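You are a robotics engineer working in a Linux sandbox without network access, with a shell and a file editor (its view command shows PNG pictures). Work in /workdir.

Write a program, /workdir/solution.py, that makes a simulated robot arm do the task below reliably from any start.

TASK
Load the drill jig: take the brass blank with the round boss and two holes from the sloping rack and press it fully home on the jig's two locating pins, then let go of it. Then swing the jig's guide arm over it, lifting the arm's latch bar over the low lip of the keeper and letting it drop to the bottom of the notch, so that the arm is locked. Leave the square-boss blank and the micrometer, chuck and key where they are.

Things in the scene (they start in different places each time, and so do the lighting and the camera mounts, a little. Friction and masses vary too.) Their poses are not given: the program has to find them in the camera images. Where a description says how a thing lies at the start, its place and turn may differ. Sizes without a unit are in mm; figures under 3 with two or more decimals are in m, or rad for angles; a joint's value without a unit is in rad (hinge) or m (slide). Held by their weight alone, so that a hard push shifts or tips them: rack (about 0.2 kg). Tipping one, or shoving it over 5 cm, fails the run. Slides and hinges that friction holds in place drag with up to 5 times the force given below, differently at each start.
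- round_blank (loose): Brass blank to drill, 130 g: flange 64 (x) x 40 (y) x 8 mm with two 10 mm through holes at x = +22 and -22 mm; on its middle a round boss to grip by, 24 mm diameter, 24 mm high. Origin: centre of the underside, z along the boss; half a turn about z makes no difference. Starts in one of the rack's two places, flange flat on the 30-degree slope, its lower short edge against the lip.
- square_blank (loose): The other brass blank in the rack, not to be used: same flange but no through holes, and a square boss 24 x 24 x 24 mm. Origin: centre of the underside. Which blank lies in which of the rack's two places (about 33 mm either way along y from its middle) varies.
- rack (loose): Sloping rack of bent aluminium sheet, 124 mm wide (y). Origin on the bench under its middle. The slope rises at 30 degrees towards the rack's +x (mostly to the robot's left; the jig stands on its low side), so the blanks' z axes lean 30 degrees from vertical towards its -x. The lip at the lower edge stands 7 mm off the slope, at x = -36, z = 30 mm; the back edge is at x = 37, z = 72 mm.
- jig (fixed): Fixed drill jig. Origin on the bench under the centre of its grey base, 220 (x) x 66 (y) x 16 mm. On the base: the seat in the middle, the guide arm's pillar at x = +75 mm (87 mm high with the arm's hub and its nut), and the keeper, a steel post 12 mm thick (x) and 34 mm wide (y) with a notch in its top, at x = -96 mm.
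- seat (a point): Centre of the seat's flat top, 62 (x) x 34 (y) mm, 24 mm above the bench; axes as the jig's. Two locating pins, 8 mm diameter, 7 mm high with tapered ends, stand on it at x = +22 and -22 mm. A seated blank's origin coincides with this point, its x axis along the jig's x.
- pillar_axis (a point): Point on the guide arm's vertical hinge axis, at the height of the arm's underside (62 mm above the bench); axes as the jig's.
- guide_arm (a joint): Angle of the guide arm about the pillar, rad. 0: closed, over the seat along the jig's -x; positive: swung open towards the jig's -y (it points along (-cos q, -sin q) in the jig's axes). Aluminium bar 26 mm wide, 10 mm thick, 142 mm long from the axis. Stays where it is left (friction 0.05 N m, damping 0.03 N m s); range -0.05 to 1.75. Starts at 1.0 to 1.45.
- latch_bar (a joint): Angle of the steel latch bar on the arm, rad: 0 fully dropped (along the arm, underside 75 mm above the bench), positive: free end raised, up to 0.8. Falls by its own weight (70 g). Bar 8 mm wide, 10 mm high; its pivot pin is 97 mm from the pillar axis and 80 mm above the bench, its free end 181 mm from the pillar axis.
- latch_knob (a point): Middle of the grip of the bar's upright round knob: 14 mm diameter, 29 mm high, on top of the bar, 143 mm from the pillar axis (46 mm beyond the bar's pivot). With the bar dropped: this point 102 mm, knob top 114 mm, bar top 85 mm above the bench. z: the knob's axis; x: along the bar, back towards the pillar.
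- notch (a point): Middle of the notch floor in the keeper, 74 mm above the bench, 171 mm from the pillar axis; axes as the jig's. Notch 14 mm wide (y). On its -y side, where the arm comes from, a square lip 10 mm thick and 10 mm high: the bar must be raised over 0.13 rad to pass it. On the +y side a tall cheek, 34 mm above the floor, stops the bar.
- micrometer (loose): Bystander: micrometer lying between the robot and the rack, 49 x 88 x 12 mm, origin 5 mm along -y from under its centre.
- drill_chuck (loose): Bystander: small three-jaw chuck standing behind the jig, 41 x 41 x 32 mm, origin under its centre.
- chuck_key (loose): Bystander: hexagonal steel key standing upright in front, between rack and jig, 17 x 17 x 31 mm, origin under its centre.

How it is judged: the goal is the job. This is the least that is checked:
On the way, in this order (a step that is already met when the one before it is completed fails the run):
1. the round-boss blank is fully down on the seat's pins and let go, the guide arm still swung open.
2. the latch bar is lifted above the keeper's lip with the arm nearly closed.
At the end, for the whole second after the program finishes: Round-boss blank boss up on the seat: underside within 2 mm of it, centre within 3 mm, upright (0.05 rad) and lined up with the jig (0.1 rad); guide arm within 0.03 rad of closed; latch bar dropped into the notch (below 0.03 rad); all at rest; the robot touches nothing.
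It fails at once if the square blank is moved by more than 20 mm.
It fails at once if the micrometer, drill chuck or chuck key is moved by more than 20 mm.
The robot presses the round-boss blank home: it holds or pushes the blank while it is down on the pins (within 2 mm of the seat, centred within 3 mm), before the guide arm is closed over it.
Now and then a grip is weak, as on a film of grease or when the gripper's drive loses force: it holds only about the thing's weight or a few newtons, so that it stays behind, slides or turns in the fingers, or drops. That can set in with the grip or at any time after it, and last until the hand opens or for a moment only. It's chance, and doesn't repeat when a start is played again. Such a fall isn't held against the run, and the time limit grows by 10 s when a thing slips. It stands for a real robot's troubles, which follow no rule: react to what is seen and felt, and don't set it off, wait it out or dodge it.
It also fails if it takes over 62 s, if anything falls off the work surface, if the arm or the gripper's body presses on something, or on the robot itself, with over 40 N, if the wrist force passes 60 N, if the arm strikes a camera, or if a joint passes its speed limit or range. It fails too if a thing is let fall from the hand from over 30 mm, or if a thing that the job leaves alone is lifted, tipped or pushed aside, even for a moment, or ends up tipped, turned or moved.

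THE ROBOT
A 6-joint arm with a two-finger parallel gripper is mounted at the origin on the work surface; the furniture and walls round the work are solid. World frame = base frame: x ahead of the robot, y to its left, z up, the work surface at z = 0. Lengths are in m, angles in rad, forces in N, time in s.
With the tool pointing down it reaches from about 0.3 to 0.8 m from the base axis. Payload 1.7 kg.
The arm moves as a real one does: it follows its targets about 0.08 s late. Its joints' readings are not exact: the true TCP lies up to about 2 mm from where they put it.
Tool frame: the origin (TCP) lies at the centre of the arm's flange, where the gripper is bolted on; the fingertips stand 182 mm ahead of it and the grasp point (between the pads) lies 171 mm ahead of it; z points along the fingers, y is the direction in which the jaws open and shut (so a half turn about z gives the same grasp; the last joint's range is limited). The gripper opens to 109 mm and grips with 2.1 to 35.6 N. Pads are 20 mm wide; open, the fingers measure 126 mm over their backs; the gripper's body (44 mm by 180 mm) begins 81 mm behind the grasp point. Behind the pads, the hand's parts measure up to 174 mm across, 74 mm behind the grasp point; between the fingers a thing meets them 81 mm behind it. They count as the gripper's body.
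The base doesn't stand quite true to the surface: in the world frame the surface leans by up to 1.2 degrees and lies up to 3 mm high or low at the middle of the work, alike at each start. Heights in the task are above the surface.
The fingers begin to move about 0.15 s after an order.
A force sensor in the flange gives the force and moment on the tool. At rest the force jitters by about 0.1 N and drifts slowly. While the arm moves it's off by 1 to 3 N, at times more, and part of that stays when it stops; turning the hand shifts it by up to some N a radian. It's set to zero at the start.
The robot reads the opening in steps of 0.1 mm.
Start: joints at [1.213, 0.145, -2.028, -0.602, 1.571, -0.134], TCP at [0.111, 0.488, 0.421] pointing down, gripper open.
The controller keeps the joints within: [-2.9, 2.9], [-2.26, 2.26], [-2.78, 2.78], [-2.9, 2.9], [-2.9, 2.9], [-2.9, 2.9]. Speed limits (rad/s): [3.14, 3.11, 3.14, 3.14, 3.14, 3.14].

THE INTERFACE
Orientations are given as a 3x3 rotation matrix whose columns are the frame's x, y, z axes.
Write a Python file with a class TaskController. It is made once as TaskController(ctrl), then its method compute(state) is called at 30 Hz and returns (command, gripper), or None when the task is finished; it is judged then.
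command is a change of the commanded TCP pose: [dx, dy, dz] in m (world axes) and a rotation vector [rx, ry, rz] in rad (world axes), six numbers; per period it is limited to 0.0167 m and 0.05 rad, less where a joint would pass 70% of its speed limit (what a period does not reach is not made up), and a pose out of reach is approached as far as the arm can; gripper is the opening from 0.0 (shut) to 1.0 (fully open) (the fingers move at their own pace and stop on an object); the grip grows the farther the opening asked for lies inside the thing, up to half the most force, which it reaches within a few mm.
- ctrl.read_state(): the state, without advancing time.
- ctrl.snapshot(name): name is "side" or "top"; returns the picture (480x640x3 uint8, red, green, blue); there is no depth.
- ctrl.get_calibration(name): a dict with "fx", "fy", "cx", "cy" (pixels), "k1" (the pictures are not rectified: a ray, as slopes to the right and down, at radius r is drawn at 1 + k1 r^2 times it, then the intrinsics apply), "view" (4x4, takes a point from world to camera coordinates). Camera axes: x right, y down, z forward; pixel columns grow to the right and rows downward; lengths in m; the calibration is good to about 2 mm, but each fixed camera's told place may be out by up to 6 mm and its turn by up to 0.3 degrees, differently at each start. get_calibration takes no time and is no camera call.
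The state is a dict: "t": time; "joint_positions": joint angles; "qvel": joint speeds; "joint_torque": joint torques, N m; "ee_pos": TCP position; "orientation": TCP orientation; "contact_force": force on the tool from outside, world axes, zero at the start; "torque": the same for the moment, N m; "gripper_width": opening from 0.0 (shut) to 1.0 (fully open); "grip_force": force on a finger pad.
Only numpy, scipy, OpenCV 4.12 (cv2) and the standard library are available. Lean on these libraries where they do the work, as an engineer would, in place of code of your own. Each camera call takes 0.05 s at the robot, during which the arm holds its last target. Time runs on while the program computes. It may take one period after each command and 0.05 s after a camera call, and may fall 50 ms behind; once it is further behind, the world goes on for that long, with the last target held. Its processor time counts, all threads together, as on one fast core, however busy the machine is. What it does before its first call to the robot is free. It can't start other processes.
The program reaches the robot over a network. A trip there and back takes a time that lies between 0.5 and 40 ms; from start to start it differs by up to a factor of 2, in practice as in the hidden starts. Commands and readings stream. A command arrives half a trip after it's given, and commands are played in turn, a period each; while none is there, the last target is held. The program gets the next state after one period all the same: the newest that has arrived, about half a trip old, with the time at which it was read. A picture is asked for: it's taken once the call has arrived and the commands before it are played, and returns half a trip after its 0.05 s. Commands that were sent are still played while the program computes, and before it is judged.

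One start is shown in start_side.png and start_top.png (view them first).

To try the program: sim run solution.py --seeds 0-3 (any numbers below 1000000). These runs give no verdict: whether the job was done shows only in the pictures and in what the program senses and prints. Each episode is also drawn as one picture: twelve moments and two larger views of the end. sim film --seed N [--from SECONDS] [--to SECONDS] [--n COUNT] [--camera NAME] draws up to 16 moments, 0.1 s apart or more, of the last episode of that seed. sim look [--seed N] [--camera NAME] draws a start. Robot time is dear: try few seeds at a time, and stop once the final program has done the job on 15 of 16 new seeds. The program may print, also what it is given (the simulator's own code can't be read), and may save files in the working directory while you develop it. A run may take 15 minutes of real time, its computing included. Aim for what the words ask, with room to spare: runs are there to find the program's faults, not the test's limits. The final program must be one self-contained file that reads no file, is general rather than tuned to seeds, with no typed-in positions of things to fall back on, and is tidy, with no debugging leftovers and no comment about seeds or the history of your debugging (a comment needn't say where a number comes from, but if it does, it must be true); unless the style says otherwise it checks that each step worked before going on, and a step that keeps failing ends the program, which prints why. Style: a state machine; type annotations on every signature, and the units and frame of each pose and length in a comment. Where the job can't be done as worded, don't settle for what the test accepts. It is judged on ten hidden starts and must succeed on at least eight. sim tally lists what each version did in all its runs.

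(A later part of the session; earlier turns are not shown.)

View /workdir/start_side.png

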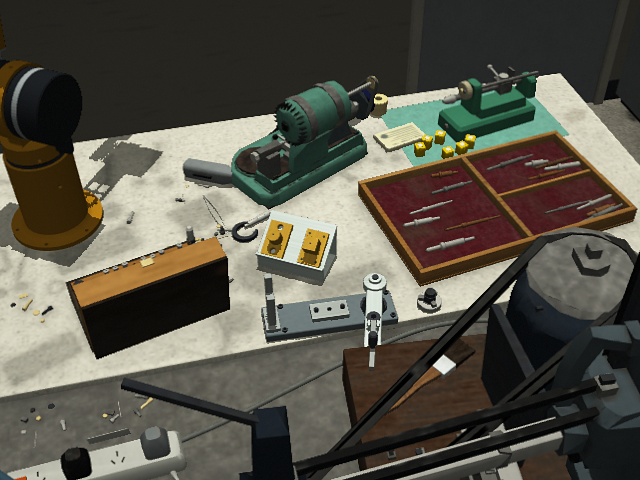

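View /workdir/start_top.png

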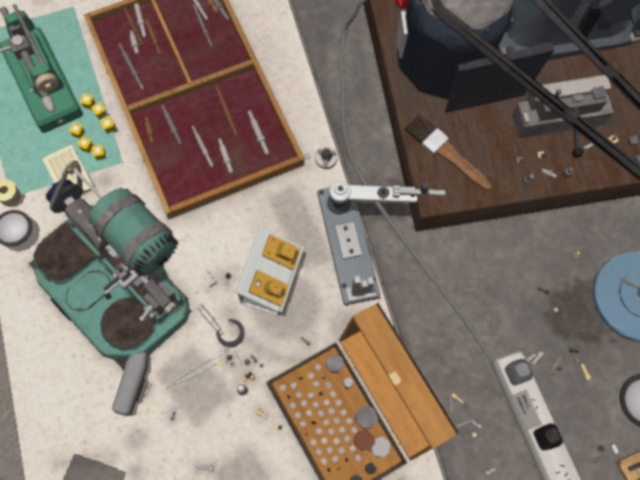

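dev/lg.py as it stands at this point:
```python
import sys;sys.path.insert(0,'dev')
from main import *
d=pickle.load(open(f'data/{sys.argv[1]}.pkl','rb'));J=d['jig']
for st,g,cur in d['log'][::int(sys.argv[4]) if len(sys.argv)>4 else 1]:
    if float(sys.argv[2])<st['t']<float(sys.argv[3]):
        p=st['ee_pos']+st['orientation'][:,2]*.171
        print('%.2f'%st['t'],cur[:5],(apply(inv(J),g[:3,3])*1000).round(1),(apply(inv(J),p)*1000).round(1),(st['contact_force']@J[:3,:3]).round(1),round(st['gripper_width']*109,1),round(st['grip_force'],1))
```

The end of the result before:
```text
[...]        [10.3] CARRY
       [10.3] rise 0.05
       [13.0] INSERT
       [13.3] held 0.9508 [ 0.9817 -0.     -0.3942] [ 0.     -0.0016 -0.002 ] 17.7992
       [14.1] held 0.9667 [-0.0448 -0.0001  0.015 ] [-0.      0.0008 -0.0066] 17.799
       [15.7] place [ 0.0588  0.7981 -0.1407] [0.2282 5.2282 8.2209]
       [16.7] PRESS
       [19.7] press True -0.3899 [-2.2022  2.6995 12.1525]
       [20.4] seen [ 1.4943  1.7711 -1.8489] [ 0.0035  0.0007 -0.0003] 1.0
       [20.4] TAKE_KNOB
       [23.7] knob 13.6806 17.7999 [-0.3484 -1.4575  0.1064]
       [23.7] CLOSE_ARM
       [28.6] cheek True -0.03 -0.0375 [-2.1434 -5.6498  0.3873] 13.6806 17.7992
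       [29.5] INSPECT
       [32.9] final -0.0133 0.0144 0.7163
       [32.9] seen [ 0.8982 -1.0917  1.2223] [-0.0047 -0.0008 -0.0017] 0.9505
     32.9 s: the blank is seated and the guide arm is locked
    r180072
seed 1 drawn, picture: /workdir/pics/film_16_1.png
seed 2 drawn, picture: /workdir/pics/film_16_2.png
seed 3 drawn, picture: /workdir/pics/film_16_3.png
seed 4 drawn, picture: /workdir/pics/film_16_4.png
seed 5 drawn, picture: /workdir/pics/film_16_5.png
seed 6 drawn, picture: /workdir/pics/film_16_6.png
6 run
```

```bash
cd /workdir; python3 dev/lg.py r128734 17.2 19.7 3; echo; python3 dev/lg.py r135628 12.9 15 2;echo; python3 dev/lg.py r135628 22.4 29.3 5
```

```text
17.23 PRESS [-0.1 -0.1 78. ] [ 0.3 -0.2 78.9] [1.2 5.6 0.4] 0.4 0.0
17.33 PRESS [-0.1 -0.1 77.6] [ 0.3 -0.1 78.8] [1.  5.7 0.1] 0.4 0.0
17.43 PRESS [-0.2 -0.1 76.4] [ 0.4 -0.2 78.4] [1.3 5.5 0.2] 0.4 0.0
17.53 PRESS [-0.3 -0.  75.2] [ 0.2 -0.  77. ] [1.8 6.8 0.6] 0.4 0.0
17.63 PRESS [-0.4 -0.1 74. ] [ 0.   0.1 75.5] [1.7 5.6 0.4] 0.4 0.0
17.73 PRESS [-0.4 -0.1 72.8] [ 0.   0.1 74.3] [2.4 5.7 0.5] 0.4 0.0
17.83 PRESS [-0.4 -0.2 71.6] [ 0.1  0.1 73.2] [1.8 5.8 0.9] 0.4 0.0
17.93 PRESS [-0.5 -0.2 70.4] [ 0.1  0.1 72. ] [1.9 6.3 0.4] 0.4 0.0
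18.03 PRESS [-0.5 -0.3 69.2] [ 0.1  0.1 70.9] [1.6 5.5 0.6] 0.4 0.0
18.13 PRESS [-0.6 -0.3 68.4] [ 0.1  0.1 69.7] [2.2 5.4 0.7] 0.4 0.0
18.23 PRESS [-0.6 -0.4 67.8] [-0.   0.1 68.9] [2.2 5.3 0.3] 0.4 0.0
18.33 PRESS [-0.6 -0.4 67.2] [-0.1 -0.3 68.5] [ 2.4  4.9 -0.4] 0.4 0.0
18.43 PRESS [-0.6 -0.4 66.6] [-0.1 -0.4 67.9] [1.9 5.1 0.2] 0.4 0.0
18.53 PRESS [-0.6 -0.3 66. ] [-0.1 -0.4 67.4] [2.3 4.9 0.3] 0.4 0.0
18.63 PRESS [-0.5 -0.2 65.4] [-0.1 -0.4 66.8] [1.6 5.5 0.5] 0.4 0.0
18.73 PRESS [-0.5 -0.1 64.8] [-0.4 -0.2 66. ] [1.3 5.7 0.2] 0.4 0.0
18.83 PRESS [-0.4 -0.1 64.2] [-0.3 -0.2 65.4] [1.4 6.  0.7] 0.4 0.0
18.93 PRESS [-0.3 -0.  63.6] [-0.2 -0.3 65. ] [0.7 6.2 3.9] 0.4 1.4
19.03 PRESS [-0.4  0.1 63.3] [ 0.1 -0.5 65. ] [-0.3  7.4  7.9] 0.4 3.5
19.13 PRESS [-0.5  0.3 63. ] [ 0.2 -0.6 65. ] [-1.   8.9  7.3] 0.4 3.7
19.23 PRESS [-0.7  0.6 62.7] [ 0.3 -0.6 65. ] [-0.4  9.5  8.4] 0.4 4.1
19.33 PRESS [-0.8  0.9 62.4] [ 0.2 -0.6 65. ] [0.1 8.3 8.8] 0.4 4.3
19.43 PRESS [-0.9  1.2 62.1] [ 0.2 -0.6 65. ] [-0.2  9.1 10.5] 0.4 5.1
19.53 PRESS [-1.   1.3 62.5] [ 0.2 -0.6 65. ] [ 0.1  8.7 10.8] 0.4 5.1
19.63 PRESS [-0.9  1.1 68.6] [ 0.2 -0.6 65. ] [2.5 6.7 4. ] 0.4 1.7

12.96 INSER [ 0.2 -0.1 55.5] [ 0.7 -0.  57.6] [-2.4 -1.7 -1.2] 23.1 17.8
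13.03 INSER [ 0.1 -0.1 54.7] [ 0.7 -0.  57.6] [-2.6 -1.6 -0.5] 23.1 17.8
13.09 INSER [ 0.  -0.2 53.9] [ 0.4  0.2 56.6] [-2.5 -1.5 -0.9] 23.1 17.8
13.16 INSER [ 0.  -0.2 53.1] [ 0.   0.4 55.2] [-3.  -1.6 -1.1] 23.1 17.8
13.22 INSER [ 0.1 -0.3 52.3] [ 0.1  0.3 54.2] [-3.1 -1.3 -1.1] 23.1 17.8
13.29 INSER [ 0.1 -0.4 51.5] [ 0.1  0.3 53.1] [-2.3 -0.7 -0.7] 23.1 17.8
13.36 INSER [ 0.2 -0.5 50.7] [ 0.2  0.3 52.1] [-2.5 -1.5 -1.2] 23.1 17.8
13.43 INSER [ 0.2 -0.6 49.9] [ 0.5  0.1 51.4] [-3.1 -2.1 -1.1] 23.1 17.8
13.49 INSER [ 0.1 -0.6 49.1] [ 0.7 -0.  50.7] [-2.6 -0.5 -0.3] 23.1 17.8
13.56 INSER [ 0.  -0.6 48.3] [ 0.8 -0.  50.1] [-2.3  0.8 -0.6] 23.1 17.8
13.62 INSER [-0.1 -0.6 47.7] [ 0.8  0.1 49.2] [-1.2  1.7 -0.6] 23.1 17.8
13.69 INSER [ 0.1 -0.4 47.3] [ 0.8  0.1 48.5] [-0.5  2.2 -0.8] 23.1 17.8
13.76 INSER [ 0.2 -0.2 46.9] [ 0.8  0.1 48.1] [-0.7  2.2 -1.1] 23.1 17.8
13.82 INSER [ 0.3  0.  46.5] [ 0.9  0.1 47.8] [-0.7  2.1 -0.9] 23.1 17.8
13.89 INSER [ 0.4  0.3 46.1] [ 0.9  0.  47.5] [-0.8  2.7 -0.6] 23.1 17.8
13.96 INSER [ 0.6  0.5 45.7] [ 0.9  0.  47.1] [-0.5  3.4 -0.7] 23.1 17.8
14.03 INSER [ 0.7  0.8 45.3] [ 0.9  0.1 46.7] [-2.4  2.3 -0.2] 23.1 17.8
14.09 INSER [ 0.7  1.  44.9] [ 1.1  0.1 46.6] [-4.3  2.2  4.1] 23.1 17.8
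14.16 INSER [ 0.6  1.2 44.7] [ 1.4  0.1 46.6] [-5.6  2.8  6.8] 23.1 17.8
14.22 INSER [ 0.4  1.5 44.5] [ 1.5  0.1 46.6] [-6.6  2.9  6.2] 23.1 17.8
14.29 INSER [ 0.2  1.8 44.3] [ 1.6  0.1 46.6] [-7.4  3.4  5.5] 23.1 17.8
14.36 INSER [-0.1  2.1 44.1] [ 1.8  0.1 46.6] [-9.1  4.4  6.8] 23.1 17.8
14.43 INSER [-0.3  2.4 43.9] [ 1.7  0.2 46.6] [-6.8  2.8  5.2] 23.1 17.8
14.49 INSER [-0.5  2.7 43.7] [ 1.7  0.2 46.6] [-5.5  1.8  4.8] 23.1 17.8
14.56 INSER [-0.7  2.9 43.5] [ 1.7  0.3 46.6] [-4.6  0.9  4.7] 23.1 17.8
14.62 INSER [-0.8  3.  43.3] [ 1.7  0.4 46.6] [-3.3 -0.2  5.7] 23.1 17.8
14.69 INSER [-0.8  3.1 43.1] [ 1.7  0.4 46.6] [-3.7 -0.2  6.6] 23.1 17.8
14.76 INSER [-0.8  3.1 43. ] [ 1.7  0.4 46.6] [-5.2  0.1  8.4] 23.1 17.8
14.82 INSER [-0.8  3.1 43. ] [ 1.7  0.4 46.6] [-5.7  0.3  9. ] 23.1 17.8
14.89 INSER [-0.8  3.1 43. ] [ 1.7  0.4 46.5] [-1.8 -1.  -0. ] 23.7 0.1
14.96 INSER [-0.8  3.1 43. ] [ 1.3  0.7 45.9] [-2.7 -1.1 -0.4] 30.6 0.0

22.50 CLOSE [  36.  -137.6  102. ] [  37.2 -137.4  102. ] [ 1.5 -1.4 -0.7] 13.7 17.8
22.67 CLOSE [  22.9 -133.2  102. ] [  31.4 -135.7  101.8] [ 2.  -1.8  2.6] 13.7 17.8
22.83 CLOSE [   3.7 -124.   102. ] [  12.7 -128.1  101.9] [-0.  -0.5  0.5] 13.7 17.8
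23.00 CLOSE [ -13.9 -112.   102. ] [  -6.  -117.2  101.9] [ 0.3 -1.9  1. ] 13.7 17.8
23.17 CLOSE [-29.5 -97.6 102. ] [ -22.6 -103.9  101.8] [ 1.4 -1.6 -0.4] 13.7 17.8
23.33 CLOSE [-42.8 -81.  102. ] [-37.  -88.3 101.7] [ 5.7  1.3 -0.5] 13.7 17.8
23.50 CLOSE [-53.5 -62.7 102. ] [-49.  -70.8 101.6] [ 7.9  2.4 -1.9] 13.7 17.8
23.67 CLOSE [-61.1 -43.9 102. ] [-58.1 -51.8 101.5] [ 9.2  1.1 -4.9] 13.7 17.8
23.83 CLOSE [-63.2 -36.8 102. ] [-62.7 -37.8 101.6] [ 9.1 -0.3 -5.8] 13.7 17.8
24.00 CLOSE [-62.7 -36.6 103.1] [-63.1 -36.3 101.8] [10.8  0.2 -7.2] 13.7 17.8
24.17 CLOSE [-60.4 -36.  107.2] [-62.5 -35.2 103.5] [ 9.1  3.8 -4.5] 13.7 17.8
24.33 CLOSE [-57.7 -35.3 111.2] [-59.9 -34.4 108. ] [ 5.3  2.1 -3.9] 13.7 17.8
24.50 CLOSE [-55.9 -34.8 113.4] [-57.  -34.2 111.8] [ 1.8  1.1 -2.7] 13.7 17.8
24.67 CLOSE [-55.9 -34.8 113.5] [-56.5 -34.1 112.6] [ 5.1 -0.6 -5.3] 13.7 17.8
24.83 CLOSE [-55.9 -34.8 113.5] [-56.5 -34.1 112.6] [ 5.9 -0.5 -5.8] 13.7 17.8
25.00 CLOSE [-56.2 -33.8 113.5] [-56.6 -34.1 112.5] [ 6.7 -0.6 -6. ] 13.7 17.8
25.17 CLOSE [-57.2 -29.6 113.5] [-56.8 -32.4 112.8] [ 7.2 -0.1 -7.9] 13.7 17.8
25.33 CLOSE [-58.2 -24.8 113.5] [-57.1 -28.5 113.5] [ 4.9 -1.1 -9.9] 13.7 17.8
25.50 CLOSE [-59.  -20.  113.5] [-58.1 -23.8 113.5] [ 3.8 -0.9 -7.9] 13.7 17.8
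25.67 CLOSE [-59.6 -15.2 113.5] [-58.8 -19.1 113.5] [ 4.5 -1.4 -8.4] 13.7 17.8
25.83 CLOSE [-60.1 -10.3 113.5] [-59.4 -14.4 113.6] [ 3.9 -1.4 -8.2] 13.7 17.8
26.00 CLOSE [-60.4  -5.5 113.5] [-59.8  -9.7 113.7] [ 3.9 -1.5 -7.6] 13.7 17.8
26.17 CLOSE [-60.4  -2.3 113.5] [-60.   -5.4 113.7] [ 2.9 -2.6 -8.4] 13.7 17.8
26.33 CLOSE [-60.5  -2.  113.5] [-60.   -4.2 113.8] [ 2.  -1.9 -8.6] 13.7 17.8
26.50 CLOSE [-60.5  -2.  113.5] [-60.   -4.2 113.8] [ 2.1 -2.1 -9. ] 13.7 17.8
26.67 CLOSE [-60.5  -1.9 113.5] [-60.1  -4.2 113.8] [ 2.1 -2.6 -8.6] 13.7 17.8
26.83 CLOSE [-60.5  -0.7 113.5] [-60.2  -3.3 113.7] [ 2.4 -2.1 -7.4] 13.7 17.8
27.00 CLOSE [-60.5   0.6 113.5] [-60.1  -1.5 113.9] [ 2.6 -2.  -9.4] 13.7 17.8
27.17 CLOSE [-60.5   1.9 113.5] [-60.1  -0.2 113.8] [ 3.1 -2.7 -8.7] 13.7 17.8
27.33 CLOSE [-60.4   3.2 113.5] [-60.1   1.1 113.9] [ 2.  -2.5 -8.6] 13.7 17.8
27.50 CLOSE [-60.4   4.6 113.5] [-60.1   2.4 113.9] [ 2.8 -2.9 -8.3] 13.7 17.8
27.67 CLOSE [-60.3   5.9 113.5] [-60.1   3.7 113.9] [ 2.9 -2.5 -7.8] 13.7 17.8
27.83 CLOSE [-60.3   6.8 113.5] [-59.9   4.5 114.1] [  5.1  -8.  -12.8] 13.7 17.8
28.00 CLOSE [-60.4   4.2 113.5] [-59.9   4.5 114.2] [  6.2  -8.1 -12.9] 13.7 17.8
28.17 CLOSE [-60.4   2.1 113.5] [-60.    4.4 114.2] [  9.2  -3.  -13.5] 13.7 17.8
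28.33 CLOSE [-62.    2.1 111.6] [-59.8   3.7 114.1] [-1.6 -0.5 -4.2] 13.7 17.8
28.50 CLOSE [-64.9   2.2 107.6] [-62.7   3.6 110.6] [ 5.2 -3.8 -9.7] 13.7 17.8
28.67 CLOSE [-67.2   2.2 103.6] [-64.4   3.5 108.5] [  8.1  -3.8 -10.4] 13.7 17.8
28.83 INSPE [-67.5   2.2 102.9] [-66.5   3.4 104.8] [ 6.4 -0.3 -3.5] 13.7 17.8
29.00 INSPE [-67.5   2.2 102.9] [-66.6   3.  105. ] [-2.5 -1.2  0.2] 21.1 0.0
29.17 INSPE [-67.5   2.2 102.9] [-66.4   2.2 105.5] [-2.6 -1.7  0.4] 33.5 0.0
```

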